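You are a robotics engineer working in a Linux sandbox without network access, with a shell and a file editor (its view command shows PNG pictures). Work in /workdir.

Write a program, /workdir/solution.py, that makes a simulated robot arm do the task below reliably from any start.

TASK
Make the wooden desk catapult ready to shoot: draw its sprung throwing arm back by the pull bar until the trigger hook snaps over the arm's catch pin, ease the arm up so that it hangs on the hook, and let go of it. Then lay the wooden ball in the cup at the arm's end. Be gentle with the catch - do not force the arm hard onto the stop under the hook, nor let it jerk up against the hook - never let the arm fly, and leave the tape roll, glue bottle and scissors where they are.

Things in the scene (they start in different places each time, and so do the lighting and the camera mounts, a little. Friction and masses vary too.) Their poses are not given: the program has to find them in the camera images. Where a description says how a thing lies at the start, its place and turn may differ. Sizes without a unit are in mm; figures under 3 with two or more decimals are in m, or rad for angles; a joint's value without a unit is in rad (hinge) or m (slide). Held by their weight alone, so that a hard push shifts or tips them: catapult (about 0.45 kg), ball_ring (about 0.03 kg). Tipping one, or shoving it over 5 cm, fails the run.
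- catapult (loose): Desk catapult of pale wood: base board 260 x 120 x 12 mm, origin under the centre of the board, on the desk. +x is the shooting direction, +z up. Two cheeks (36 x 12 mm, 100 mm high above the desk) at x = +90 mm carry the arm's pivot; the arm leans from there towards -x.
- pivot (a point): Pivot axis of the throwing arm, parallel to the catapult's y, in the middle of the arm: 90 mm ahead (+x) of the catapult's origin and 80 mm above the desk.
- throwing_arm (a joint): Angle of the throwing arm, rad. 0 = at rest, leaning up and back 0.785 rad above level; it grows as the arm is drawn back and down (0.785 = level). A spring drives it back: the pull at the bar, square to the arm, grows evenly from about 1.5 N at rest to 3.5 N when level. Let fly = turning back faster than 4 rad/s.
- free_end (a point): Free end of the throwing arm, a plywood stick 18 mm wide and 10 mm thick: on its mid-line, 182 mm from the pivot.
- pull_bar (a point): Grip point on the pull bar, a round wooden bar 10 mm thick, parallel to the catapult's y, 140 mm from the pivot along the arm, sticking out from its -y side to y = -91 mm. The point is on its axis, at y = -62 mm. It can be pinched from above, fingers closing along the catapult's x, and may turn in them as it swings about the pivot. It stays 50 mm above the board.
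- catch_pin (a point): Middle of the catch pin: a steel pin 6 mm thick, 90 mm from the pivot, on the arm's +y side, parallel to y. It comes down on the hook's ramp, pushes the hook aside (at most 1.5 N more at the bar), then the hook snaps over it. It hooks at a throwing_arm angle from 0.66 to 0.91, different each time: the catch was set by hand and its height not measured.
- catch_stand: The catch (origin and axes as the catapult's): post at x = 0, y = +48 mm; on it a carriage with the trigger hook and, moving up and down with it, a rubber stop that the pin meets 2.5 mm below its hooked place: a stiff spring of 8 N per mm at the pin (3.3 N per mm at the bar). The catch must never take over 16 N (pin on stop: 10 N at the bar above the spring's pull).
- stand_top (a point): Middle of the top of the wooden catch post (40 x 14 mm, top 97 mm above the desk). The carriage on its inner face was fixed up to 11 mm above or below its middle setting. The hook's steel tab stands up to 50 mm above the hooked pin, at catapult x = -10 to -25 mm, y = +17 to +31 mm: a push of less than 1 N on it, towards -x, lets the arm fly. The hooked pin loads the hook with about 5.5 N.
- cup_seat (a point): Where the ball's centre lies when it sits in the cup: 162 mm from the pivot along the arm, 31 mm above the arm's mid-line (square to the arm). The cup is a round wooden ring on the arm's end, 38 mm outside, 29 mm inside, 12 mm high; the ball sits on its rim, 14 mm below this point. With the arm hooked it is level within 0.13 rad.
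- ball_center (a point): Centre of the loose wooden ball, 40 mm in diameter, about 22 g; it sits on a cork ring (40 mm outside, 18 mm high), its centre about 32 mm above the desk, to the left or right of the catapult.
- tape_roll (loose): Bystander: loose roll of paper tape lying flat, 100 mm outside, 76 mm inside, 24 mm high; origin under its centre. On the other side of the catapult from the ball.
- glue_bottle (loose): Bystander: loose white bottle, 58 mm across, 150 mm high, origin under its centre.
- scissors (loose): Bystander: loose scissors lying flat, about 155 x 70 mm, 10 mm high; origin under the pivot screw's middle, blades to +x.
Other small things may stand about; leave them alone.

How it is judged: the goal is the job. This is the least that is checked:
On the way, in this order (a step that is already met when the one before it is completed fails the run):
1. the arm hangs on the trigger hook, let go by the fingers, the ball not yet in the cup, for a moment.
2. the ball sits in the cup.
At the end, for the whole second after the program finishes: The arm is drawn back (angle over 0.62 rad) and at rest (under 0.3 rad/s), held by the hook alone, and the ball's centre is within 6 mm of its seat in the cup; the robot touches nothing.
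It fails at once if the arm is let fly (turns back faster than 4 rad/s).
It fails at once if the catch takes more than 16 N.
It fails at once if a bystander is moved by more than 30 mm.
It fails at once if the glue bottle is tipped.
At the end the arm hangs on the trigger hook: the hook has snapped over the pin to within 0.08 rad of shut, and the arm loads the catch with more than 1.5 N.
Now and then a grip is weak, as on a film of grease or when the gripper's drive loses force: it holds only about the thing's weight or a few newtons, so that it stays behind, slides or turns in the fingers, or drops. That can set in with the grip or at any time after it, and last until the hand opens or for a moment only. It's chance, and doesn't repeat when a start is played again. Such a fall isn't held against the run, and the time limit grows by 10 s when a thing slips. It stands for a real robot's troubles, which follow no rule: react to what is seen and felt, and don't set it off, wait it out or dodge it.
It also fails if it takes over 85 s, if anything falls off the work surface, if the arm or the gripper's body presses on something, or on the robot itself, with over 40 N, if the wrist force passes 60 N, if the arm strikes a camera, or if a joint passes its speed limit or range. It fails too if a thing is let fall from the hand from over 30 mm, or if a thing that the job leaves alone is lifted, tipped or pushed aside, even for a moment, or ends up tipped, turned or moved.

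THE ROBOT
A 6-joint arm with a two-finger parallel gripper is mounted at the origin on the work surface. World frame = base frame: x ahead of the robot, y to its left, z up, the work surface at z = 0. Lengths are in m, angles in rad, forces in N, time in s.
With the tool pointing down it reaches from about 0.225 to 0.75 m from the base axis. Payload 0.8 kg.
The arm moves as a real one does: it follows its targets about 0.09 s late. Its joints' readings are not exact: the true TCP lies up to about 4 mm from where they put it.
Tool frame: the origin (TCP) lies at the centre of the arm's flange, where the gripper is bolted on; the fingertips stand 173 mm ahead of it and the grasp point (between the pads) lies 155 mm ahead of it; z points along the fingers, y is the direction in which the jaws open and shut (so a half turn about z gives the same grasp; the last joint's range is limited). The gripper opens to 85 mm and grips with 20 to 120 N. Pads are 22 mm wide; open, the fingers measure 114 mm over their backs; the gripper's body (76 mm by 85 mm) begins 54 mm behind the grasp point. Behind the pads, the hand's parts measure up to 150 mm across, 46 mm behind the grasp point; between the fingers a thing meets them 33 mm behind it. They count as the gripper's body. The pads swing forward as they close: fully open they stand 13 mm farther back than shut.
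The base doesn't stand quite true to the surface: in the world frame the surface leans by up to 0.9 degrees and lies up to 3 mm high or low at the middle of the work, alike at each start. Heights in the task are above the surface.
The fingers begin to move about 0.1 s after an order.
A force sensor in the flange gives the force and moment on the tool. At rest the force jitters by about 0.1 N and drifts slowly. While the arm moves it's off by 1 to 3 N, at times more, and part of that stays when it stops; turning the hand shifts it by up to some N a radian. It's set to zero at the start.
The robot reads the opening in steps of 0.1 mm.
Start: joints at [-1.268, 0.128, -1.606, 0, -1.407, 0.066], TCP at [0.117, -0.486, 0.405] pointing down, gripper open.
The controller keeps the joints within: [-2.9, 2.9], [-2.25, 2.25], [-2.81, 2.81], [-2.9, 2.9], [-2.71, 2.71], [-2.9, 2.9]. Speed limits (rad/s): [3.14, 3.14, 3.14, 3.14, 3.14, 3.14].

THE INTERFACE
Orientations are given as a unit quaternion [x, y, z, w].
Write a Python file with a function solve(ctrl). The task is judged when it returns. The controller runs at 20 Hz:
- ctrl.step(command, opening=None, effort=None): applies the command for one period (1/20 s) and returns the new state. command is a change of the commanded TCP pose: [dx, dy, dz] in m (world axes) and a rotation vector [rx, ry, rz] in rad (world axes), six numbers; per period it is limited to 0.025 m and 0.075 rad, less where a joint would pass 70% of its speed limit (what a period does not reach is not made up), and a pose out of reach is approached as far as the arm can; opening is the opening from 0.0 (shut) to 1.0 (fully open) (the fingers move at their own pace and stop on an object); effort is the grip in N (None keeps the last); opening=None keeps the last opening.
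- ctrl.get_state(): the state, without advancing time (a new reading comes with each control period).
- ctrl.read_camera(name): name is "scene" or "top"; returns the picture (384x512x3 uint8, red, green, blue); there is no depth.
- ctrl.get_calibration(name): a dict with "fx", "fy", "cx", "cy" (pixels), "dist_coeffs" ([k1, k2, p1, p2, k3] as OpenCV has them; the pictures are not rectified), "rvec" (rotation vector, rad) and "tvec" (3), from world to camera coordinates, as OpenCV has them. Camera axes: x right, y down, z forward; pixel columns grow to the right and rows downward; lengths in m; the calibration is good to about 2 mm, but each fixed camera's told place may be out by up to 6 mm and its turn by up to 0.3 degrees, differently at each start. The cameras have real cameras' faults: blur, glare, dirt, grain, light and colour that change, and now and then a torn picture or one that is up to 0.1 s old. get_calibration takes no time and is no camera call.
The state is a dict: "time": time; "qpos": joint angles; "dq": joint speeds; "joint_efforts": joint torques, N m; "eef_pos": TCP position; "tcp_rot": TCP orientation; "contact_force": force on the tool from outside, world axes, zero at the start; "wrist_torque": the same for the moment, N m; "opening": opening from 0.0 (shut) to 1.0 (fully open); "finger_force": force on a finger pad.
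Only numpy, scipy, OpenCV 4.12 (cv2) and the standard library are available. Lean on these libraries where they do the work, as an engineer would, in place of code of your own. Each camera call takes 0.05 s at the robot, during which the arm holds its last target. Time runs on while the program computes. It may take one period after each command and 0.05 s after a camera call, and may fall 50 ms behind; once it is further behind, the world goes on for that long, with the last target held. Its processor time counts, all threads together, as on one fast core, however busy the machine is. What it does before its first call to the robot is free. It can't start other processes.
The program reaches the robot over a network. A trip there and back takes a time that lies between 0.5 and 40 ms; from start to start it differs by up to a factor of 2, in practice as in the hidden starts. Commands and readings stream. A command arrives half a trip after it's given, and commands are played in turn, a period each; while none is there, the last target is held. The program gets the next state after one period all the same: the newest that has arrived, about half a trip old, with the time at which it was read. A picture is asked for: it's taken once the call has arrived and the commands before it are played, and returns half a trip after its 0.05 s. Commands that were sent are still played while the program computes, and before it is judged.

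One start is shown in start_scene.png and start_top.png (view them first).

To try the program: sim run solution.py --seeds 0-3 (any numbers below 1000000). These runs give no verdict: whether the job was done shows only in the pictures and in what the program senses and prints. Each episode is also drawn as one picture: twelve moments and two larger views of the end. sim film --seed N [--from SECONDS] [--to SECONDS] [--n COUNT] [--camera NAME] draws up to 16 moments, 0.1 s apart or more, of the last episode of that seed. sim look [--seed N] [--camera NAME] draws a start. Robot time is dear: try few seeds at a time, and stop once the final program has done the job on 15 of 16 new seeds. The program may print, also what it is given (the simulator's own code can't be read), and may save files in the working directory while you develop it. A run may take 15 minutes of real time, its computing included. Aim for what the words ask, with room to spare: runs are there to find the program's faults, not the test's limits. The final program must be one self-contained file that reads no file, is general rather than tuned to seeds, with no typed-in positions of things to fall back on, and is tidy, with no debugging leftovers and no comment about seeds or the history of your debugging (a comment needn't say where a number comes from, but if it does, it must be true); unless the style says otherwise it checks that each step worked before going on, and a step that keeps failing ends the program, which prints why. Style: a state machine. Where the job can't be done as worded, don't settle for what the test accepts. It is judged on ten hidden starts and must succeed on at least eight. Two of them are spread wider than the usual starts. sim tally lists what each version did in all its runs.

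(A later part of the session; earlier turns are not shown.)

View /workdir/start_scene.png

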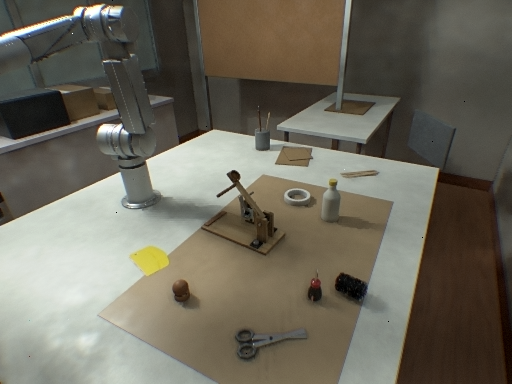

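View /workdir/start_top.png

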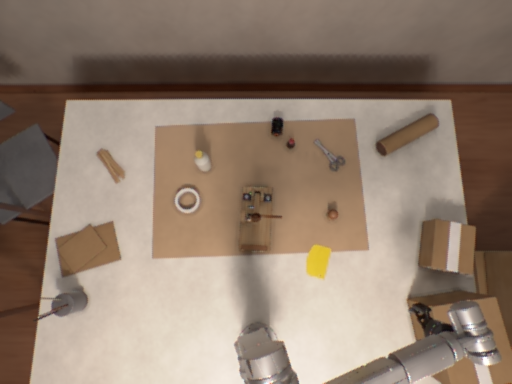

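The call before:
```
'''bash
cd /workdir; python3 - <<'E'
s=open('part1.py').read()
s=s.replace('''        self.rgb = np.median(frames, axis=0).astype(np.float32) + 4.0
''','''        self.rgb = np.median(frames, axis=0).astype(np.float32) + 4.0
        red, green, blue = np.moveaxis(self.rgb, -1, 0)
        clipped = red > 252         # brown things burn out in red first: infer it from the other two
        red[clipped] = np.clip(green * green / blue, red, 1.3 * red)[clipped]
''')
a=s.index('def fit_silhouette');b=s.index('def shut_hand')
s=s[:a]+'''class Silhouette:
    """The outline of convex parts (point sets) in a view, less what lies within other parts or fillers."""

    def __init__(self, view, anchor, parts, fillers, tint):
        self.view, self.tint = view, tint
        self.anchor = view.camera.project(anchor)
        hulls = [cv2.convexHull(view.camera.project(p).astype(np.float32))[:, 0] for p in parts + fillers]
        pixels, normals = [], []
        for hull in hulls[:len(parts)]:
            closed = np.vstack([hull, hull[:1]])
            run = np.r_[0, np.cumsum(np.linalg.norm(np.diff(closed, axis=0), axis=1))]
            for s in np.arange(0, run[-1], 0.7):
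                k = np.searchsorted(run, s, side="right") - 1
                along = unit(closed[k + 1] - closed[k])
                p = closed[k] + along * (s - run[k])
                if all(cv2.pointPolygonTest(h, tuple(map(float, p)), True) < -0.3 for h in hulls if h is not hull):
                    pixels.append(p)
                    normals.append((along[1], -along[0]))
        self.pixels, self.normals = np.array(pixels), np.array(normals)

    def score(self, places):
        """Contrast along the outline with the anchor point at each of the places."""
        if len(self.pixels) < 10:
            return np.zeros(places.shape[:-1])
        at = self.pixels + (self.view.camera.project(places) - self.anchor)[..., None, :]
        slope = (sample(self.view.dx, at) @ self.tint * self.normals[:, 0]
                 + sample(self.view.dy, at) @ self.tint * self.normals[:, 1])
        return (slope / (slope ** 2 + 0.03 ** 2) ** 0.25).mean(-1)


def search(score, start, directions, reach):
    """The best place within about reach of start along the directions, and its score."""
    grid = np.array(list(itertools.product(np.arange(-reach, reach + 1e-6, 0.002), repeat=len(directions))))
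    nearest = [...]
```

```text
0 [0.5785 0.3506 0.0322] 2.64 [(([ 0.8307, -0.0729]), -0.42, (0.35)), (([ 0.7053, -0.4057]), 0.11, (0.07)), (([ 0.7008, -0.2157]), 1.49, (0.07)), (([0.7076, 0.2622]), 0.42, (0.12)), (([ 0.696, -0.24 ]), 1.46, (0.07)), (([0.7071, 0.4143]), -0.05, (0.14)), (([0.6838, 0.3311]), -0.13, (0.1)), (([0.6823, 0.2697]), 0.8, (0.08)), (([ 0.6699, -0.2669]), 2.27, (0.07)), (([0.6688, 0.4123]), 0.19, (0.05)), (([ 0.6457, -0.4083]), -0.25, (0.07)), (([ 0.6026, -0.2825]), -0.44, (0.15)), (([ 0.5872, -0.4109]), -0.26, (0.06)), (([0.5764, 0.3632]), 0.02, (0.41)), (([0.5611, 0.4068]), 0.09, (0.16)), (([ 0.5285, -0.3092]), 2.07, (0.23)), (([ 0.5259, -0.4132]), -0.51, (0.06)), (([ 0.4659, -0.4155]), -0.44, (0.06)), (([ 0.4514, -0.662 ]), -1.52, (0.19)), (([0.4652, 0.4021]), -0.04, (0.06)), (([0.4491, 0.5834]), -0.94, (0.24)), (([ 0.4032, -0.4174]), -0.4, (0.08)), (([0.4164, 0.7071]), 1.52, (0.24)), (([0.4016, 0.7371]), -1.04, (0.23)), (([ 0.3636, -0.7288]), 0.02, (0.05)), (([ 0.3609, -0.4172]), -1.0, (0.11)), (([ 0.3566, -0.2962]), 1.77, (0.08)), (([ 0.352 , -0.1877]), 1.85, (0.1)), (([ 0.3496, -0.1337]), 0.11, (0.07)), (([ 0.3478, -0.053 ]), -0.11, (0.05)), (([0.3458, 0.0198]), -0.52, (0.05)), (([0.3397, 0.085 ]), 0.04, (0.09)), (([0.3355, 0.2459]), 0.19, (0.06)), (([0.3345, 0.396 ]), -1.13, (0.11)), (([0.3333, 0.3343]), -0.03, (0.09)), (([0.3257, 0.5426]), -0.91, (0.25)), (([ 0.2731, -0.7071]), -0.33, (0.13)), (([ 0.2609, -0.744 ]), 0.2, (0.13)), (([ 0.2598, -0.7826]), -0.6, (0.11)), (([0.2835, 0.6819]), 0.61, (0.17)), (([ 0.2504, -0.2201]), -4.96, (0.04)), (([0.2627, 0.7487]), -0.88, (0.1)), (([ 0.2213, -0.5838]), -0.38, (0.04)), (([ 0.1829, -0.781 ]), -1.06, (0.17)), (([ 0.1777, -0.7078]), -0.72, (0.15)), (([0.1852, 0.6645]), 0.98, (0.2)), (([0.1729, 0.7647]), -0.21, (0.02)), (([0.1408, 0.7422]), -0.6, (0.14)), (([ 0.1063, -0.5953]), -0.81, (0.16)), (([ 0.0929, -0.8328]), 8.19, (0.07)), (([0.1273, 0.7628]), -0.52, (0.21)), (([ 0.0789, -0.6997]), -0.01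, (0.17)), (([0.1108, 0.8014]), 0.92, (0.19)), (([ 0.0648, -0.846 ]), 3.22, (0.1)), (([ 0.0531, -0.7623]), 0.31, (0.13)), (([ 0.0707, -0.0221]), 0.18, (0.11)), (([ 0.0484, -0.8133]), 0.92, (0.12)), (([0.0685, 0.0328]), 0.95, (0.13)), (([0.0605, 0.8385]), -1.08, (0.07)), (([-0.003 , -0.6976]), 1.02, (0.03)), (([-0.0064, -0.8431]), 3.35, (0.05)), (([ 0.0113, -0.0748]), -0.35, (0.11)), (([0.0118, 0.0882]), -0.23, (0.06)), (([0.0237, 0.8404]), -0.78, (0.25)), (([-0.0151, -0.7832]), 6.36, (0.09)), (([-0.0039, -0.0091]), 0.18, (0.08)), (([-0.0202, -0.4723]), 0.04, (0.11)), (([-0.0124, -0.0811]), -0.46, (0.09)), (([-0.0626, -0.8428]), -2.51, (0.04)), (([-0.0493, -0.0904]), -0.27, (0.1)), (([-0.0491,  0.053 ]), 0.02, (0.15)), (([-0.0354,  0.839 ]), -1.24, (0.26)), (([-0.0725, -0.3367]), -0.78, (0.08)), (([-0.0777, -0.5197]), 0.56, (0.06)), (([-0.0761, -0.1107]), -0.12, (0.13)), (([-0.0902, -0.6294]), -1.0, (0.08)), (([-0.075 ,  0.0677]), 0.03, (0.11)), (([-0.0756,  0.0427]), -0.34, (0.11)), (([-0.0611,  0.8422]), 0.2, (0.19)), (([-0.0871, -0.0282]), 1.03, (0.04)), (([-0.0928,  0.004 ]), -0.93, (0.05)), (([-0.0997, -0.2628]), -0.58, (0.12)), (([-0.1129, -0.7793]), -1.28, (0.07))]
1 [0.4831 0.2391 0.0321] 1.74 [(([ 0.8225, -0.0742]), 0.38, (0.44)), (([ 0.784 , -0.1314]), 0.33, (0.43)), (([ 0.7338, -0.3937]), -0.35, (0.07)), (([0.7266, 0.2108]), -0.38, (0.17)), (([0.709 , 0.4207]), 0.11, (0.13)), (([ 0.6765, -0.3959]), -0.62, (0.06)), (([ 0.6678, -0.2821]), 0.52, (0.05)), (([0.6742, 0.4194]), 0.06, (0.14)), (([ 0.6204, -0.398 ]), -0.35, (0.07)), (([0.6398, 0.4181]), 0.18, (0.05)), (([ 0.6101, -0.2275]), 4.67, (0.12)), (([ 0.6036, -0.2846]), 2.98, (0.06)), (([0.6016, 0.4167]), -0.04, (0.05)), (([ 0.5695, -0.4006]), -0.46, (0.06)), (([0.5639, 0.4154]), -0.03, (0.05)), (([ 0.5196, -0.4033]), -0.39, (0.06)), (([ 0.4948, -0.3072]), 0.42, (0.1)), (([ 0.4814, -0.2374]), 1.99, (0.16)), (([0.4981, 0.4131]), 0.11, (0.04)), (([ 0.4624, -0.405 ]), -0.53, (0.07)), (([ 0.463 , -0.1959]), 0.77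, (0.08)), (([ 0.4443, -0.6463]), -0.99, (0.12)), (([0.4753, 0.2271]), 0.18, (0.45)), (([ 0.4541, -0.3154]), -0.34, (0.13)), (([ 0.4494, -0.2348]), 0.52, (0.18)), (([0.4359, 0.5886]), -0.96, (0.23)), (([ 0.3552, -0.4089]), -1.03, (0.12)), (([0.3762, 0.5687]), -0.71, (0.16)), (([ 0.346 , -0.2618]), -0.85, (0.07)), (([ 0.3422, -0.1674]), -0.73, (0.07)), (([ 0.3383, -0.0733]), -0.87, (0.06)), (([0.3344, 0.0243]), -0.62, (0.07)), (([0.3305, 0.1257]), -0.46, (0.07)), (([0.3263, 0.2233]), -0.73, (0.07)), (([ 0.2921, -0.6185]), -1.06, (0.11)), (([0.3207, 0.4035]), -1.09, (0.12)), (([ 0.2771, -0.6991]), -0.94, (0.14)), (([0.314 , 0.5531]), -0.89, (0.23)), (([ 0.2628, -0.7675]), -0.7, (0.16)), (([0.3058, 0.7701]), -1.12, (0.03)), (([0.2828, 0.6457]), -0.22, (0.16)), (([0.2525, 0.753 ]), -0.83, (0.1)), (([ 0.1812, -0.7523]), -0.91, (0.14)), (([ 0.1517, -0.5854]), 0.32, (0.19)), (([0.1741, 0.7145]), 0.02, (0.2)), (([ 0.123, -0.581]), 7.53, (0.17)), (([0.1582, 0.7781]), 0.04, (0.08)), (([ 0.1049, -0.5859]), 0.0, (0.16)), (([ 0.1031, -0.6275]), -0.17, (0.17)), (([ 0.0878, -0.8332]), -0.92, (0.07)), (([0.1317, 0.7372]), -0.52, (0.12)), (([ 0.0793, -0.6879]), 1.2, (0.14)), (([0.1155, 0.7811]), 0.14, (0.12)), (([ 0.0526, -0.7395]), 1.66, (0.1)), (([ 0.0488, -0.5735]), -0.93, (0.09)), (([ 0.0622, -0.0028]), 0.55, (0.11)), (([0.0603, 0.0419]), -1.25, (0.07)), (([ 0.0577, -0.0286]), -0.16, (0.1)), (([ 0.0173, -0.7551]), 0.26, (0.08)), (([ 0.0133, -0.6799]), 1.69, (0.05)), (([ 0.0113, -0.7317]), 0.33, (0.07)), (([ 0.0335, -0.1126]), 0.29, (0.08)), (([0.0302, 0.0763]), -0.18, (0.03)), (([-0.0038, -0.7695]), 1.99, (0.12)), (([-0.0051, -0.8062]), 2.33, (0.12)), (([ 0.0031, -0.5069]), -1.3, (0.04)), (([ 0.0179, -0.071 ]), -0.66, (0.14)), (([0.0277, 0.8457]), -1.1, (0.2)), (([-0.0188, -0.4594]), 0.02, (0.05)), (([-0.006,  0.026]), 0.19, (0.12)), (([-0.0101, -0.0841]), -0.77, (0.14)), (([-0.0337, -0.4907]), 0.77, (0.08)), (([-0.0531, -0.829 ]), -0.98, (0.09)), (([-0.0541, -0.7593]), -2.83, (0.11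)), (([-0.0427, -0.3827]), -0.3, (0.06)), (([-0.0341, -0.09  ]), -0.18, (0.09)), (([-0.0347,  0.0783]), 0.22, (0.11)), (([-0.0578, -0.5056]), 1.12, (0.03)), (([-0.0458,  0.0495]), -0.09, (0.11)), (([-0.0536, -0.0706]), 1.12, (0.09)), (([-0.0641, -0.3326]), -0.88, (0.06)), (([-0.026 ,  0.8461]), -1.06, (0.2)), (([-0.0849, -0.6038]), -3.3, (0.12)), (([-0.0815, -0.1016]), 0.21, (0.08)), (([-0.0983, -0.5216]), -0.04, (0.07)), (([-0.0893,  0.0474]), -1.27, (0.09)), (([-0.1009,  0.0008]), -0.06, (0.08)), (([-0.1271, -0.5064]), -0.23, (0.06))]
2 [0.518  0.2638 0.0319] 2.29 [(([ 0.8335, -0.0647]), -2.08, (0.39)), (([ 0.7948, -0.1376]), 0.12, (0.4)), (([ 0.7613, -0.2576]), 1.33, (0.08)), (([0.7809, 0.2917]), 2.31, (0.14)), (([ 0.7076, -0.4042]), -0.34, (0.09)), (([ 0.6934, -0.3163]), 2.54, (0.13)), (([ 0.6936, -0.2653]), 1.11, (0.09)), (([ 0.6898, -0.021 ]), 0.61, (0.05)), (([ 0.6676, -0.2617]), 2.86, (0.1)), (([0.7127, 0.2693]), 0.46, (0.08)), (([ 0.6412, -0.4061]), 0.06, (0.09)), (([0.6918, 0.4158]), 0.44, (0.15)), (([ 0.6229, -0.3227]), 0.26, (0.12)), (([ 0.6063, -0.4088]), -1.48, (0.09)), (([ 0.5676, -0.4107]), 0.04, (0.09)), (([0.6314, 0.4086]), 0.14, (0.07)), (([ 0.5451, -0.2902]), 0.66, (0.27)), (([ 0.5252, -0.412 ]), -1.13, (0.07)), (([0.569 , 0.4099]), -0.38, (0.07)), (([ 0.5052, -0.2721]), 0.34, (0.05)), (([0.5485, 0.4104]), 0.1, (0.07)), (([0.5307, 0.2612]), -0.26, (0.49)), (([ 0.4543, -0.4166]), 0.17, (0.07)), (([ 0.3824, -0.7354]), 0.63, (0.07)), (([ 0.3654, -0.4179]), -1.11, (0.11)), (([ 0.3761, -0.2698]), -0.04, (0.06)), (([0.4483, 0.5923]), -1.07, (0.22)), (([ 0.3593, -0.3196]), 0.81, (0.08)), (([ 0.3201, -0.6344]), -1.41, (0.14)), (([0.4393, 0.6679]), -1.62, (0.26)), (([ 0.3078, -0.7182]), -0.43, (0.1)), (([ 0.3566, -0.187 ]), 2.67, (0.08)), (([ 0.2933, -0.7848]), 1.13, (0.05)), (([0.4254, 0.6438]), -0.02, (0.24)), (([ 0.3511, -0.1228]), -0.49, (0.06)), (([0.403 , 0.5682]), -0.76, (0.14)), (([0.4123, 0.7148]), 2.26, (0.2)), (([ 0.2703, -0.7382]), -0.14, (0.12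)), (([0.3429, 0.075 ]), 0.97, (0.06)), (([0.3439, 0.1689]), -0.14, (0.11)), (([0.341 , 0.1378]), -0.11, (0.1)), (([0.3378, 0.228 ]), -0.11, (0.11)), (([0.3633, 0.5564]), -0.67, (0.2)), (([0.3361, 0.2515]), -0.7, (0.11)), (([0.3358, 0.2906]), -0.5, (0.12)), (([0.3372, 0.3491]), 0.37, (0.08)), (([ 0.2431, -0.622 ]), -1.17, (0.06)), (([0.3342, 0.4   ]), -1.0, (0.11)), (([ 0.2653, -0.2499]), -15.47, (0.07)), (([ 0.2783, -0.001 ]), 0.22, (0.03)), (([0.341 , 0.7748]), -0.73, (0.06)), (([0.3214, 0.5564]), -1.04, (0.2)), (([ 0.187 , -0.7992]), -0.74, (0.13)), (([ 0.1779, -0.7003]), -1.04, (0.14)), (([ 0.2403, -0.005 ]), -0.23, (0.04)), (([0.2921, 0.6493]), 0.46, (0.18)), (([ 0.1579, -0.5999]), 0.53, (0.16)), (([0.2603, 0.7484]), -0.94, (0.13)), (([ 0.1041, -0.8417]), 5.83, (0.02)), (([ 0.1131, -0.6023]), -0.29, (0.17)), (([ 0.0861, -0.6161]), -0.01, (0.18)), (([0.1464, 0.0159]), 0.36, (0.06)), (([ 0.0725, -0.7151]), 1.53, (0.14)), (([ 0.0629, -0.7756]), 1.33, (0.1)), (([ 0.0708, -0.6597]), 3.1, (0.1)), (([ 0.1187, -0.0458]), 0.89, (0.06)), (([0.1721, 0.6548]), 0.95, (0.15)), (([ 0.0526, -0.5892]), -1.01, (0.11)), (([0.1747, 0.7602]), -0.55, (0.14)), (([ 0.0228, -0.707 ]), 1.98, (0.07)), (([ 0.0192, -0.6363]), 1.05, (0.03)), (([0.147 , 0.7292]), -0.32, (0.18)), (([ 0.0161, -0.5968]), 2.02, (0.08)), (([-0.0037, -0.7972]), 1.82, (0.06)), (([ 0.0699, -0.0329]), 0.42, (0.12)), (([ 0.0141, -0.5462]), -1.76, (0.05)), (([0.0656, 0.0314]), 0.46, (0.12)), (([0.1266, 0.7729]), 0.16, (0.15)), (([0.0405, 0.0638]), 0.64, (0.06)), (([-0.0437, -0.7751]), -5.14, (0.14)), (([-0.0505, -0.8461]), -1.3, (0.04)), (([ 0.0212, -0.0986]), 0.63, (0.14)), (([0.0178, 0.0807]), -0.01, (0.07)), (([0.081 , 0.8366]), -0.13, (0.02)), (([-0.0543, -0.5319]), 0.72, (0.05)), (([-0.032 , -0.1107]), 0.08, (0.14)), (([-0.0881, -0.6306]), -1.23, (0.1)), (([-0.0288,  0.0259]), -0.92, (0.06)), (([-0.0896, -0.5433]), 0.06, (0.05)), (([-0.1199, -0.785 ]), -1.23, (0.11)), (([0.0343, 0.8409]), -1.08, (0.23)), (([-0.079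 , -0.3051]), 0.42, (0.11)), (([-0.0497,  0.0207]), 0.51, (0.07)), (([-0.1036, -0.4802]), -0.12, (0.05)), (([-0.1131, -0.542 ]), 0.37, (0.05)), (([-0.1314, -0.7292]), -0.31, (0.12)), (([-0.1326, -0.7064]), -1.89, (0.12)), (([-0.0696,  0.0594]), -0.14, (0.07)), (([-0.0868, -0.0818]), 0.39, (0.11)), (([-0.1   , -0.1463]), 0.66, (0.14)), (([-0.0874,  0.0136]), -0.62, (0.09)), (([-0.1125, -0.0714]), -0.1, (0.08))]
3 [ 0.5387 -0.3602  0.0341] 1.28 [(([ 0.8405, -0.0985]), 0.9, (0.4)), (([ 0.825 , -0.0784]), 0.08, (0.4)), (([ 0.7906, -0.14  ]), 0.25, (0.43)), (([0.7215, 0.4097]), -0.38, (0.07)), (([0.7062, 0.2891]), 0.1, (0.13)), (([ 0.7284, -0.3621]), 4.16, (0.12)), (([0.6519, 0.4075]), -0.28, (0.08)), (([ 0.7036, -0.3293]), 4.45, (0.09)), (([ 0.6771, -0.4138]), 0.71, (0.08)), (([0.5712, 0.4037]), -0.63, (0.06)), (([0.5769, 0.2969]), -0.21, (0.16)), (([0.5614, 0.3278]), 0.95, (0.15)), (([0.5637, 0.258 ]), 1.52, (0.15)), (([ 0.6262, -0.415 ]), 0.38, (0.07)), (([0.4934, 0.302 ]), 0.5, (0.3)), (([ 0.5506, -0.3635]), -0.53, (0.54)), (([0.435 , 0.6622]), -0.91, (0.28)), (([0.443, 0.577]), -0.93, (0.24)), (([0.406 , 0.7101]), -1.21, (0.13)), (([ 0.47  , -0.4189]), 0.32, (0.07)), (([ 0.4543, -0.6999]), -0.27, (0.18)), (([0.3185, 0.5388]), -0.94, (0.19)), (([0.3287, 0.3917]), -1.18, (0.11)), (([0.3342, 0.2092]), -0.15, (0.05)), (([0.2844, 0.6496]), -1.16, (0.18)), (([ 0.3422, -0.0033]), 0.02, (0.11)), (([ 0.3453, -0.0819]), -0.37, (0.05)), (([ 0.3515, -0.1959]), 1.27, (0.1)), (([0.2566, 0.7366]), -1.34, (0.21)), (([ 0.353 , -0.3028]), 2.14, (0.08)), (([ 0.3593, -0.4219]), -1.05, (0.09)), (([ 0.3788, -0.7429]), 0.38, (0.06)), (([ 0.339, -0.734]), -0.61, (0.07)), (([0.1669, 0.7536]), -0.47, (0.27)), (([0.1761, 0.6565]), -0.05, (0.31)), (([0.1369, 0.8336]), 0.1, (0.18)), (([0.1396, 0.7241]), -0.52, (0.27)), (([ 0.2679, -0.7087]), -0.83, (0.14)), (([0.1217, 0.7557]), -0.06, (0.27)), (([ 0.2568, -0.7558]), -0.24, (0.1)), (([ 0.2588, -0.7794]), -0.01, (0.1)), (([0.1036, 0.7908]), 0.42,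 (0.27)), (([ 0.2295, -0.6099]), -0.06, (0.05)), (([ 0.1447, -0.6137]), -0.36, (0.2)), (([ 0.153 , -0.7143]), -0.63, (0.11)), (([0.0016, 0.833 ]), -0.73, (0.23)), (([0.073 , 0.0257]), -0.08, (0.14)), (([ 0.064 , -0.0359]), -0.59, (0.15)), (([0.0554, 0.0202]), 0.17, (0.14)), (([ 0.1005, -0.6059]), -1.09, (0.15)), (([-0.0514,  0.8317]), -0.63, (0.22)), (([0.011 , 0.0762]), -0.34, (0.08)), (([ 0.0878, -0.8386]), 5.76, (0.05)), (([ 0.0729, -0.705 ]), 0.01, (0.18)), (([ 0.0075, -0.086 ]), -0.87, (0.12)), (([ 0.0671, -0.8452]), 2.03, (0.08)), (([-0.0899,  0.8336]), -0.6, (0.13)), (([-0.0159, -0.0204]), 0.21, (0.13)), (([ 0.0464, -0.7688]), -0.23, (0.12)), (([-0.0389,  0.041 ]), -1.04, (0.13)), (([ 0.0122, -0.6962]), 0.7, (0.05)), (([-0.054 , -0.1059]), -0.39, (0.11)), (([-0.1412,  0.8323]), -0.5, (0.13)), (([-0.0819,  0.0553]), -0.39, (0.09)), (([-0.0181, -0.7068]), 2.2, (0.04)), (([-0.0438, -0.4374]), -0.35, (0.11)), (([-0.0421, -0.501 ]), -0.11, (0.13)), (([-0.0126, -0.8487]), 0.07, (0.06)), (([-0.0213, -0.7887]), 1.48, (0.05)), (([-0.1715,  0.8321]), -0.72, (0.1)), (([-0.1036,  0.0271]), -0.64, (0.09)), (([-0.0699, -0.3712]), -2.02, (0.07)), (([-0.1132, -0.0589]), -0.1, (0.07)), (([-0.1374,  0.0237]), -0.56, (0.1)), (([-0.0909, -0.5313]), 0.26, (0.03))]
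4 [ 0.5472 -0.3     0.0324] 1.77 [(([ 0.8223, -0.0728]), 0.26, (0.43)), (([ 0.7823, -0.1347]), 0.39, (0.43)), (([0.7141, 0.4096]), -0.61, (0.16)), (([0.6824, 0.3114]), 0.43, (0.11)), (([0.6438, 0.4072]), -0.62, (0.09)), (([ 0.6868, -0.2565]), 4.69, (0.06)), (([ 0.6693, -0.4072]), 0.44, (0.07)), (([ 0.6562, -0.3032]), 3.19, (0.14)), (([0.6049, 0.2552]), -0.15, (0.15)), (([0.5794, 0.4056]), -0.37, (0.06)), (([ 0.624 , -0.2751]), 1.17, (0.17)), (([0.5568, 0.2244]), 1.08, (0.09)), (([ 0.6055, -0.4076]), 0.53, (0.06)), (([0.5124, 0.4036]), -0.61, (0.1)), (([0.5224, 0.2857]), 1.16, (0.24)), (([ 0.5592, -0.3016]), -0.47, (0.55)), (([0.4439, 0.5777]), -1.04, (0.26)), (([0.4325, 0.6623]), -1.36, (0.25)), (([ 0.5026, -0.4125]), 0.73, (0.05)), (([0.4036, 0.7141]), -0.57, (0.26)), (([0.376 , 0.7534]), -1.82, (0.19)), (([ 0.4479, -0.6872]), -0.99, (0.15)), (([0.3153, 0.5417]), -1.31, (0.25)), (([0.3243, 0.3948]), -1.54, (0.09)), (([0.327 , 0.2759]), -0.31, (0.06)), (([0.3282, 0.2167]), 0.27, (0.06)), (([0.3316, 0.1777]), 0.15, (0.07)), (([0.3327, 0.1188]), 0.09, (0.05)), (([0.2819, 0.656 ]), -1.71, (0.2)), (([ 0.3393, -0.0062]), -0.05, (0.1)), (([ 0.3399, -0.108 ]), 0.7, (0.05)), (([ 0.3424, -0.1862]), 2.46, (0.09)), (([ 0.3468, -0.292 ]), 2.32, (0.07)), (([0.2551, 0.7425]), -0.99, (0.19)), (([ 0.3527, -0.418 ]), -1.44, (0.09)), (([ 0.3494, -0.7267]), -0.01, (0.07)), (([ 0.2922, -0.626 ]), -0.98, (0.12)), (([ 0.2478, -0.2374]), -13.34, (0.04)), (([0.1684, 0.6523]), -0.34, (0.27)), (([ 0.2851, -0.7782]), -0.01, (0.14)), (([ 0.2669, -0.6876]), 0.14, (0.08)), (([0.1439, 0.7215]), -0.59, (0.19)), (([0.1305, 0.8355]), -0.55, (0.3)), (([ 0.2527, -0.7452]), -0.07, (0.13)), (([ 0.2551, -0.7764]), -0.37, (0.1)), (([0.1187, 0.7586]), -0.16, (0.2)), (([0.109 , 0.7874]), 0.24, (0.18)), (([ 0.212 , -0.5967]), 0.35, (0.05)), (([ 0.1781, -0.7716]), -1.05, (0.14)), (([0.0334, 0.8339]), -0.7, (0.06)), (([ 0.167 , -0.8127]), -0.27, (0.14)), (([ 0.1465, -0.5914]), -1.39, (0.18)), (([-0.0053,  0.8353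]), -0.62, (0.28)), (([ 0.0646, -0.0288]), -0.64, (0.14)), (([0.0557, 0.0377]), -0.7, (0.12)), (([ 0.1006, -0.5941]), -2.05, (0.14)), (([ 0.0967, -0.8151]), 4.54, (0.03)), (([-0.0433,  0.8366]), -1.02, (0.28)), (([ 0.0752, -0.6271]), -0.88, (0.27)), (([ 0.076 , -0.6832]), -0.39, (0.16)), (([ 0.0801, -0.7357]), 1.41, (0.05)), (([0.0101, 0.0817]), -0.76, (0.05)), (([ 0.0698, -0.8242]), 4.26, (0.07)), (([ 0.0599, -0.742 ]), -0.95, (0.07)), (([-0.0015,  0.0139]), -0.32, (0.07)), (([-0.0012, -0.0749]), -0.91, (0.13)), (([ 0.0403, -0.7112]), -0.18, (0.08)), (([-0.0872,  0.8361]), -0.6, (0.2)), (([ 0.0238, -0.6291]), 0.45, (0.04)), (([ 0.0096, -0.577 ]), -0.36, (0.09)), (([-0.1139,  0.8363]), -0.88, (0.19)), (([-0.0489,  0.05  ]), -0.21, (0.14)), (([ 0.001 , -0.6834]), 0.98, (0.03)), (([-0.0001, -0.8369]), 1.18, (0.05)), (([-0.0116, -0.7777]), 0.13, (0.06)), (([-0.0874,  0.028 ]), -0.8, (0.11)), (([-0.0797, -0.1098]), -0.9, (0.12)), (([-0.0953, -0.0382]), 0.05, (0.1))]
< truncated lines 6-16 >
...7]), 0.58, (0.11)), (([-0.0088, -0.782 ]), 3.38, (0.07)), (([-0.0457,  0.0357]), 0.03, (0.09)), (([-0.0284, -0.5016]), 0.9, (0.11)), (([-0.0517, -0.0863]), 0.39, (0.12)), (([-0.0972,  0.8411]), -1.15, (0.18)), (([-0.0701, -0.0463]), 0.61, (0.02)), (([-0.0775,  0.0638]), -0.28, (0.09)), (([-0.05  , -0.7701]), -1.29, (0.14)), (([-0.0675, -0.3372]), -2.37, (0.1)), (([-0.0508, -0.8398]), -1.51, (0.06)), (([-0.0865,  0.0303]), -0.32, (0.12)), (([-0.0859, -0.289 ]), -1.17, (0.05)), (([-0.0784, -0.5284]), 0.2, (0.07)), (([-0.1011, -0.1314]), 0.24, (0.12)), (([-0.0856, -0.6161]), -3.49, (0.09)), (([-0.0945, -0.5495]), 1.2, (0.07)), (([-0.0865, -0.7771]), -1.2, (0.07)), (([-0.1138, -0.0549]), -0.05, (0.08)), (([-0.127 ,  0.0359]), -0.01, (0.12))]
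16 [ 0.4488 -0.2604  0.0337] 1.52 [(([0.7684, 0.2667]), 0.59, (0.11)), (([ 0.7831, -0.1474]), 0.53, (0.38)), (([0.7115, 0.4038]), 0.5, (0.14)), (([0.7238, 0.2141]), 0.42, (0.04)), (([0.6283, 0.4031]), -0.3, (0.05)), (([ 0.6894, -0.2775]), 0.75, (0.11)), (([ 0.6568, -0.1548]), -0.05, (0.05)), (([ 0.676, -0.415]), 0.57, (0.1)), (([ 0.6613, -0.2992]), 4.11, (0.08)), (([0.5395, 0.3972]), -1.06, (0.12)), (([0.5241, 0.2916]), 0.31, (0.09)), (([0.4802, 0.3672]), 1.61, (0.2)), (([ 0.55  , -0.4126]), -0.22, (0.09)), (([0.4402, 0.5788]), -1.14, (0.23)), (([ 0.5016, -0.4174]), 0.64, (0.08)), (([0.3943, 0.7226]), -1.65, (0.16)), (([0.3622, 0.7648]), -1.88, (0.16)), (([ 0.4569, -0.2704]), -0.54, (0.43)), (([ 0.4494, -0.4143]), 0.79, (0.08)), (([0.3262, 0.3915]), -1.16, (0.1)), (([0.331 , 0.2171]), 0.39, (0.09)), (([ 0.3725, -0.2465]), -0.66, (0.05)), (([0.3305, 0.1815]), 0.21, (0.09)), (([0.3313, 0.1304]), 1.07, (0.08)), (([0.3367, 0.029 ]), 0.75, (0.06)), (([ 0.3367, -0.014 ]), -1.05, (0.06)), (([ 0.3429, -0.0839]), 0.35, (0.06)), (([ 0.3418, -0.1152]), 0.05, (0.06)), (([ 0.3452, -0.1541]), 0.31, (0.07)), (([0.2545, 0.7398]), -1.09, (0.1)), (([ 0.3503, -0.3024]), 1.48, (0.07)), (([ 0.3517, -0.365 ]), 0.54, (0.06)), (([ 0.3569, -0.4277]), -0.96, (0.12)), (([ 0.3484, -0.6477]), -0.97, (0.09)), (([ 0.3442, -0.7338]), 0.53, (0.07)), (([ 0.2824, -0.2625]), -7.93, (0.07)), (([0.1778, 0.8292]), -0.76, (0.21)), (([ 0.2585, -0.202 ]), -11.23, (0.06)), (([ 0.2945, -0.6347]), -1.37, (0.15)), (([0.1765, 0.6425]), 0.17, (0.12)), (([0.1623, 0.754 ]), -0.31, (0.04)), (([ 0.2476, -0.2488]), -6.71, (0.07)), (([ 0.2829, -0.7195]), -1.27, (0.12)), (([ 0.2434, -0.3757]), 0.22, (0.03)), (([0.1295, 0.8286]), -0.39, (0.22)), (([0.1427, 0.647 ]), -0.01, (0.14)), (([ 0.2698, -0.7844]), -1.34, (0.06)), (([0.125 , 0.7569]), -0.39, (0.15)), (([ 0.1571, -0.1739]), 0.19, (0.05)), (([ 0.1428, -0.1333]), 0.22, (0.05)), (([ 0.1765, -0.7943]), -1.74, (0.16)), (([ 0.146 , -0.6011]), 0.82, (0.17)), (([-0.0068,  0.8314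]), -0.88, (0.18)), (([ 0.0697, -0.0302]), -0.62, (0.11)), (([ 0.0578, -0.0537]), 1.52, (0.11)), (([-0.0275,  0.8296]), -0.98, (0.18)), (([ 0.1008, -0.6077]), -0.2, (0.14)), (([0.0339, 0.0558]), -0.65, (0.1)), (([ 0.0586, -0.2247]), -0.61, (0.05)), (([ 0.036 , -0.0444]), -0.12, (0.11)), (([ 0.0812, -0.663 ]), -0.45, (0.13)), (([ 0.095 , -0.8226]), 3.66, (0.09)), (([-0.0549,  0.8297]), -0.58, (0.15)), (([ 0.0332, -0.2113]), 0.6, (0.04)), (([ 0.0496, -0.6141]), 0.05, (0.15)), (([ 0.0569, -0.699 ]), 2.31, (0.19)), (([ 0.0111, -0.1942]), 0.14, (0.04)), (([ 0.0654, -0.8352]), 4.68, (0.09)), (([-0.0854,  0.8289]), -0.48, (0.13)), (([-0.0062, -0.0739]), -0.18, (0.11)), (([ 0.0477, -0.75  ]), 2.41, (0.1)), (([ 0.0187, -0.5694]), 0.23, (0.04)), (([-0.0419,  0.0589]), 0.19, (0.12)), (([-0.0025, -0.5179]), -0.06, (0.07)), (([-0.0423, -0.0878]), -0.67, (0.1)), (([ 0.0082, -0.6824]), 1.47, (0.07)), (([-0.1322,  0.8309]), -0.44, (0.14)), (([-0.0153, -0.485 ]), -0.7, (0.07)), (([-0.0683,  0.0524]), 2.95, (0.09)), (([-0.0362, -0.4342]), -0.87, (0.09)), (([-0.0122, -0.8258]), 0.25, (0.06)), (([-0.1616,  0.83  ]), -0.39, (0.14)), (([-0.0846, -0.0258]), 0.52, (0.02)), (([-0.0207, -0.7678]), 1.13, (0.11)), (([-0.0304, -0.6953]), 1.76, (0.04)), (([-0.0983,  0.0529]), 0.31, (0.09)), (([-0.0955, -0.0522]), -0.05, (0.11)), (([-0.0611, -0.4526]), -1.07, (0.09))]
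17 [ 0.4558 -0.3163  0.0323] 1.42 [(([ 0.8199, -0.0705]), 0.44, (0.44)), (([ 0.7823, -0.1291]), 0.32, (0.46)), (([ 0.758 , -0.3074]), 0.18, (0.06)), (([0.7303, 0.2945]), -1.48, (0.07)), (([ 0.7013, -0.2814]), 0.1, (0.09)), (([0.6754, 0.4181]), -0.44, (0.05)), (([0.6766, 0.2332]), 0.18, (0.08)), (([0.6411, 0.2962]), -0.0, (0.05)), (([0.6385, 0.243 ]), 0.66, (0.09)), (([ 0.6461, -0.2682]), 2.35, (0.06)), (([ 0.6502, -0.3994]), -0.31, (0.06)), (([ 0.6387, -0.3007]), 1.45, (0.12)), (([0.5834, 0.284 ]), -0.56, (0.13)), (([0.5345, 0.4135]), -0.36, (0.09)), (([0.5282, 0.228 ]), 0.65, (0.08)), (([0.5096, 0.3069]), -0.35, (0.2)), (([0.4958, 0.234 ]), 0.55, (0.08)), (([ 0.5141, -0.6661]), 0.08, (0.03)), (([0.4623, 0.2875]), -0.06, (0.09)), (([0.4364, 0.589 ]), -1.31, (0.26)), (([ 0.46  , -0.2974]), -0.47, (0.51)), (([0.392, 0.736]), -1.43, (0.18)), (([0.3716, 0.7612]), -2.56, (0.18)), (([ 0.3689, -0.245 ]), 1.19, (0.06)), (([ 0.3811, -0.7319]), 0.65, (0.05)), (([ 0.3617, -0.2645]), 1.13, (0.04)), (([ 0.344 , -0.1748]), 2.46, (0.09)), (([ 0.347 , -0.2877]), 1.86, (0.06)), (([ 0.3501, -0.4132]), -0.92, (0.07)), (([0.3302, 0.1658]), 0.2, (0.08)), (([ 0.3359, -0.0198]), 0.25, (0.06)), (([ 0.3371, -0.0624]), 0.12, (0.06)), (([ 0.3384, -0.1088]), 0.07, (0.06)), (([0.3131, 0.5512]), -1.28, (0.25)), (([0.3184, 0.4025]), -1.19, (0.16)), (([0.3215, 0.3129]), 0.4, (0.05)), (([0.3228, 0.2741]), 0.51, (0.06)), (([0.2878, 0.6192]), -0.94, (0.12)), (([ 0.3154, -0.7184]), 0.53, (0.06)), (([0.2664, 0.6911]), -0.56, (0.16)), (([ 0.3093, -0.7808]), -1.41, (0.04)), (([ 0.2939, -0.6186]), -1.46, (0.18)), (([0.2453, 0.7547]), -0.71, (0.13)), (([ 0.2614, -0.6749]), -0.54, (0.11)), (([ 0.2474, -0.2326]), -16.29, (0.04)), (([ 0.2585, -0.7098]), 2.13, (0.13)), (([ 0.2525, -0.7716]), 1.92, (0.09)), (([0.174 , 0.6672]), 0.81, (0.21)), (([0.1561, 0.7648]), -0.63, (0.07)), (([0.1378, 0.6586]), 1.08, (0.13)), (([ 0.1653, -0.8168]), -1.71, (0.16)), (([0.1123, 0.7735]), -0.15, (0.17)), (([ 0.1342, -0.5813]),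 -0.52, (0.11)), (([ 0.0916, -0.5976]), -0.5, (0.13)), (([0.0736, 0.0111]), -0.09, (0.18)), (([0.0286, 0.843 ]), -1.34, (0.04)), (([0.0522, 0.0179]), 0.74, (0.18)), (([0.0408, 0.0436]), 1.11, (0.19)), (([ 0.0586, -0.6969]), 0.59, (0.22)), (([-0.0097,  0.8439]), -0.62, (0.25)), (([ 0.0384, -0.848 ]), 4.99, (0.07)), (([ 0.0287, -0.6159]), 1.06, (0.11)), (([ 0.0115, -0.0351]), 0.25, (0.06)), (([ 0.0257, -0.7685]), 0.29, (0.14)), (([ 0.0236, -0.8166]), 0.26, (0.05)), (([ 0.0106, -0.5885]), -0.25, (0.12)), (([ 0.0142, -0.7302]), 2.49, (0.11)), (([-0.0047, -0.0797]), -0.07, (0.14)), (([ 0.0093, -0.674 ]), 0.29, (0.04)), (([-0.0128,  0.0823]), 1.21, (0.08)), (([-0.0176, -0.6977]), 1.21, (0.03)), (([-0.0251, -0.5343]), -1.52, (0.1)), (([-0.0676,  0.8412]), -0.99, (0.2)), (([-0.0444, -0.018 ]), 0.75, (0.1)), (([-0.0308, -0.582 ]), 0.58, (0.09)), (([-0.0504,  0.0735]), -0.27, (0.13)), (([-0.0632,  0.0437]), 0.6, (0.12)), (([-0.0445, -0.7063]), 4.17, (-0.0)), (([-0.0419, -0.7983]), 0.84, (0.12)), (([-0.0912,  0.8444]), -0.39, (0.2)), (([-0.0626, -0.1026]), -0.24, (0.1)), (([-0.0651, -0.4254]), -0.07, (0.1)), (([-0.0902,  0.0355]), -1.47, (0.15)), (([-0.0829, -0.388 ]), -1.7, (0.06)), (([-0.0968, -0.0921]), 0.28, (0.15)), (([-0.0873, -0.8441]), -1.67, (0.04)), (([-0.1181, -0.0489]), 0.58, (0.05)), (([-0.1026, -0.6682]), -0.9, (0.06))]
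18 [0.5179 0.2936 0.0313] 1.29 [(([ 0.8268, -0.0633]), 0.17, (0.42)), (([0.7724, 0.2655]), -2.31, (0.1)), (([ 0.7915, -0.1388]), 0.38, (0.44)), (([0.7049, 0.2716]), 0.22, (0.16)), (([ 0.7177, -0.008 ]), 0.07, (0.09)), (([0.6619, 0.4083]), -0.11, (0.13)), (([ 0.7322, -0.3998]), 0.54, (0.07)), (([ 0.704 , -0.3137]), 3.32, (0.12)), (([ 0.6903, -0.273 ]), 3.55, (0.09)), (([0.6011, 0.4097]), -0.6, (0.04)), (([ 0.6851, -0.4024]), 0.37, (0.07)), (([ 0.6475, -0.4086]), 0.77, (0.07)), (([0.5519, 0.2594]), -0.1, (0.48)), (([ 0.5916, -0.3297]), 0.32, (0.13)), (([0.5127, 0.2736]), -0.52, (0.49)), (([0.4453, 0.58  ]), -1.01, (0.22)), (([0.4291, 0.6433]), 0.17, (0.24)), (([ 0.5324, -0.2851]), -0.3, (0.22)), (([0.3979, 0.7281]), -0.19, (0.15)), (([0.4307, 0.4031]), -0.42, (0.04)), (([0.4069, 0.3986]), -0.36, (0.04)), (([ 0.475 , -0.3137]), 0.87, (0.06)), (([0.3201, 0.5452]), -1.1, (0.17)), (([0.3312, 0.3968]), -1.74, (0.31)), (([0.3355, 0.3008]), 0.02, (0.08)), (([ 0.4521, -0.6575]), -1.36, (0.12)), (([0.2748, 0.6825]), -0.42, (0.13)), (([0.2629, 0.7451]), -1.32, (0.04)), (([0.3409, 0.1022]), -0.2, (0.04)), (([0.3424, 0.0588]), -0.05, (0.04)), (([0.3448, 0.0077]), -0.23, (0.05)), (([ 0.3727, -0.2542]), 2.09, (0.06)), (([ 0.3466, -0.1342]), -0.0, (0.05)), (([ 0.3489, -0.1852]), 2.02, (0.09)), (([ 0.3604, -0.4135]), -1.04, (0.1)), (([ 0.367 , -0.6355]), -1.35, (0.07)), (([ 0.2954, -0.1904]), -13.25, (0.04)), (([0.1685, 0.7541]), -0.06, (0.16)), (([0.1623, 0.6522]), -0.11, (0.22)), (([0.1362, 0.738 ]), -0.35, (0.15)), (([ 0.2457, -0.1254]), 0.13, (0.04)), (([ 0.2548, -0.2333]), -21.03, (0.08)), (([ 0.3001, -0.6216]), -0.85, (0.11)), (([0.1259, 0.7594]), 0.03, (0.15)), (([ 0.307 , -0.7785]), -1.06, (0.12)), (([0.0898, 0.8375]), 0.11, (0.02)), (([ 0.2763, -0.7746]), -1.57, (0.12)), (([0.0636, 0.8384]), -1.02, (0.06)), (([ 0.2559, -0.7281]), -0.48, (0.11)), (([0.0377, 0.8391]), -0.39, (0.06)), (([ 0.1221, -0.0585]), 0.14, (0.11)), (([ 0.1401, -0.2401]), -0.03, (0.05)), (([-0.0026,  0.8398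]), -0.51, (0.26)), (([ 0.1806, -0.7787]), -1.04, (0.15)), (([ 0.0842, -0.0173]), 1.13, (0.1)), (([ 0.1506, -0.584 ]), -0.25, (0.17)), (([ 0.0978, -0.1604]), 0.08, (0.03)), (([-0.0349,  0.8385]), -0.39, (0.26)), (([ 0.0657, -0.1031]), 0.41, (0.07)), (([ 0.1075, -0.5856]), -0.86, (0.16)), (([-0.0775,  0.8381]), -0.54, (0.19)), (([ 0.1011, -0.6238]), -0.16, (0.21)), (([ 0.0945, -0.8087]), 6.39, (0.05)), (([ 0.0043, -0.0688]), -0.1, (0.09)), (([ 0.0811, -0.7262]), 3.14, (0.07)), (([ 0.0657, -0.685 ]), 3.08, (0.14)), (([ 0.0526, -0.6027]), -0.53, (0.07)), (([-0.1333,  0.8375]), -0.65, (0.16)), (([ 0.0686, -0.8272]), 3.8, (0.06)), (([ 0.0509, -0.7376]), 1.81, (0.12)), (([-0.0498,  0.0556]), 0.13, (0.14)), (([ 0.016 , -0.6188]), 1.59, (0.08)), (([-0.0499, -0.0864]), 0.36, (0.12)), (([-0.0013, -0.5   ]), -0.63, (0.05)), (([-0.0284, -0.4754]), 0.29, (0.11)), (([-0.0413, -0.3945]), -0.5, (0.09)), (([-0.0976,  0.0489]), 1.06, (0.08)), (([-0.0144, -0.6826]), 1.12, (0.04)), (([-0.0605, -0.3476]), -2.34, (0.06)), (([-0.012 , -0.7601]), 0.94, (0.07)), (([-0.0053, -0.8153]), 0.54, (0.06)), (([-0.0703, -0.3225]), -0.38, (0.06)), (([-0.06  , -0.4402]), 0.74, (0.12)), (([-0.113 , -0.0495]), 1.59, (0.05)), (([-0.1051, -0.1151]), -0.55, (0.12)), (([-0.1342,  0.0402]), 0.82, (0.12))]
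19 [ 0.5903 -0.2906  0.0337] 1.19 [(([ 0.8289, -0.0615]), 0.8, (0.45)), (([ 0.7962, -0.1319]), 0.32, (0.42)), (([ 0.7938, -0.2581]), 0.09, (0.07)), (([0.7297, 0.2402]), 0.9, (0.1)), (([ 0.7062, -0.2525]), 1.35, (0.12)), (([ 0.7033, -0.3983]), -0.55, (0.06)), (([ 0.7027, -0.2107]), 1.0, (0.1)), (([0.7054, 0.3102]), 0.38, (0.13)), (([0.6992, 0.414 ]), 0.09, (0.11)), (([ 0.6389, -0.4051]), -0.37, (0.06)), (([ 0.5872, -0.2776]), -0.27, (0.58)), (([ 0.5844, -0.4044]), 0.64, (0.06)), (([0.573 , 0.4119]), 0.29, (0.05)), (([0.5345, 0.3291]), 2.72, (0.15)), (([ 0.5185, -0.4067]), 0.67, (0.05)), (([0.5321, 0.41  ]), 0.63, (0.05)), (([0.5291, 0.2604]), 2.78, (0.11)), (([ 0.4592, -0.6774]), -1.13, (0.15)), (([0.4757, 0.4074]), 0.45, (0.08)), (([ 0.4579, -0.4094]), -0.02, (0.04)), (([0.4578, 0.2987]), 0.48, (0.22)), (([0.443 , 0.5823]), -1.48, (0.22)), (([0.4335, 0.2663]), 0.17, (0.08)), (([ 0.3746, -0.7223]), 0.02, (0.06)), (([0.3986, 0.7347]), -0.73, (0.13)), (([0.3918, 0.5665]), -1.09, (0.13)), (([ 0.3755, -0.2479]), 0.51, (0.03)), (([ 0.3635, -0.4089]), -1.56, (0.08)), (([ 0.3588, -0.294 ]), 3.93, (0.1)), (([ 0.354 , -0.1838]), 2.96, (0.08)), (([ 0.3517, -0.1173]), 0.12, (0.05)), (([ 0.3358, -0.7167]), 1.28, (0.07)), (([ 0.3428, -0.0041]), -0.12, (0.08)), (([0.3416, 0.1203]), 0.47, (0.07)), (([0.3385, 0.1553]), -0.0, (0.07)), (([0.336 , 0.2292]), -0.04, (0.11)), (([0.3313, 0.401 ]), -1.61, (0.12)), (([ 0.3076, -0.6212]), -1.86, (0.11)), (([0.3222, 0.5458]), -1.51, (0.21)), (([0.3068, 0.7606]), 0.9, (0.05)), (([ 0.271 , -0.7034]), 0.29, (0.12)), (([0.2968, 0.6145]), -1.15, (0.12)), (([ 0.2665, -0.7304]), 0.16, (0.12)), (([0.2827, 0.672 ]), 0.44, (0.15)), (([0.254 , 0.7432]), -2.17, (0.09)), (([ 0.1555, -0.5904]), 1.02, (0.15)), (([0.1793, 0.6625]), 0.65, (0.26)), (([0.1666, 0.7606]), -0.64, (0.18)), (([ 0.1381, -0.5652]), 0.82, (0.12)), (([0.1395, 0.8369]), -0.44, (0.19)), (([ 0.105 , -0.5917]), 0.22, (0.15)), (([ 0.0991, -0.8158]), 2.72, (0.03)), (([0.1203, 0.7667]), -0.28, (0.19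)), (([ 0.0833, -0.6042]), -0.04, (0.23)), (([ 0.0812, -0.6799]), 0.59, (0.15)), (([ 0.0778, -0.0315]), -0.14, (0.1)), (([0.0901, 0.8342]), 0.08, (0.19)), (([0.0759, 0.0394]), 0.68, (0.16)), (([ 0.0515, -0.7397]), 0.38, (0.1)), (([ 0.0533, -0.0308]), 0.86, (0.11)), (([ 0.029 , -0.6647]), 0.6, (0.07)), (([0.059 , 0.8375]), 1.02, (0.08)), (([0.0311, 0.0735]), -1.01, (0.07)), (([-0.0026, -0.8353]), 0.16, (0.05)), (([0.0141, 0.0848]), 0.36, (0.07)), (([-0.0162, -0.6842]), 1.98, (0.05)), (([-0.0182, -0.7693]), 3.49, (0.09)), (([-0.0068, -0.0769]), -0.47, (0.11)), (([-0.0241, -0.4638]), 0.78, (0.15)), (([-0.0415, -0.4804]), 0.44, (0.15)), (([-0.0601, -0.8357]), -1.44, (0.05)), (([-0.0257,  0.8371]), -1.22, (0.18)), (([-0.0654, -0.7686]), -1.02, (0.1)), (([-0.048 ,  0.0562]), -1.15, (0.13)), (([-0.0513, -0.0899]), -0.42, (0.12)), (([-0.0856, -0.6296]), -1.2, (0.1)), (([-0.0779,  0.0676]), 0.77, (0.1)), (([-0.0959, -0.511 ]), 0.87, (0.04)), (([-0.0984, -0.0989]), -0.19, (0.15)), (([-0.1151, -0.7745]), -1.58, (0.07))]
```

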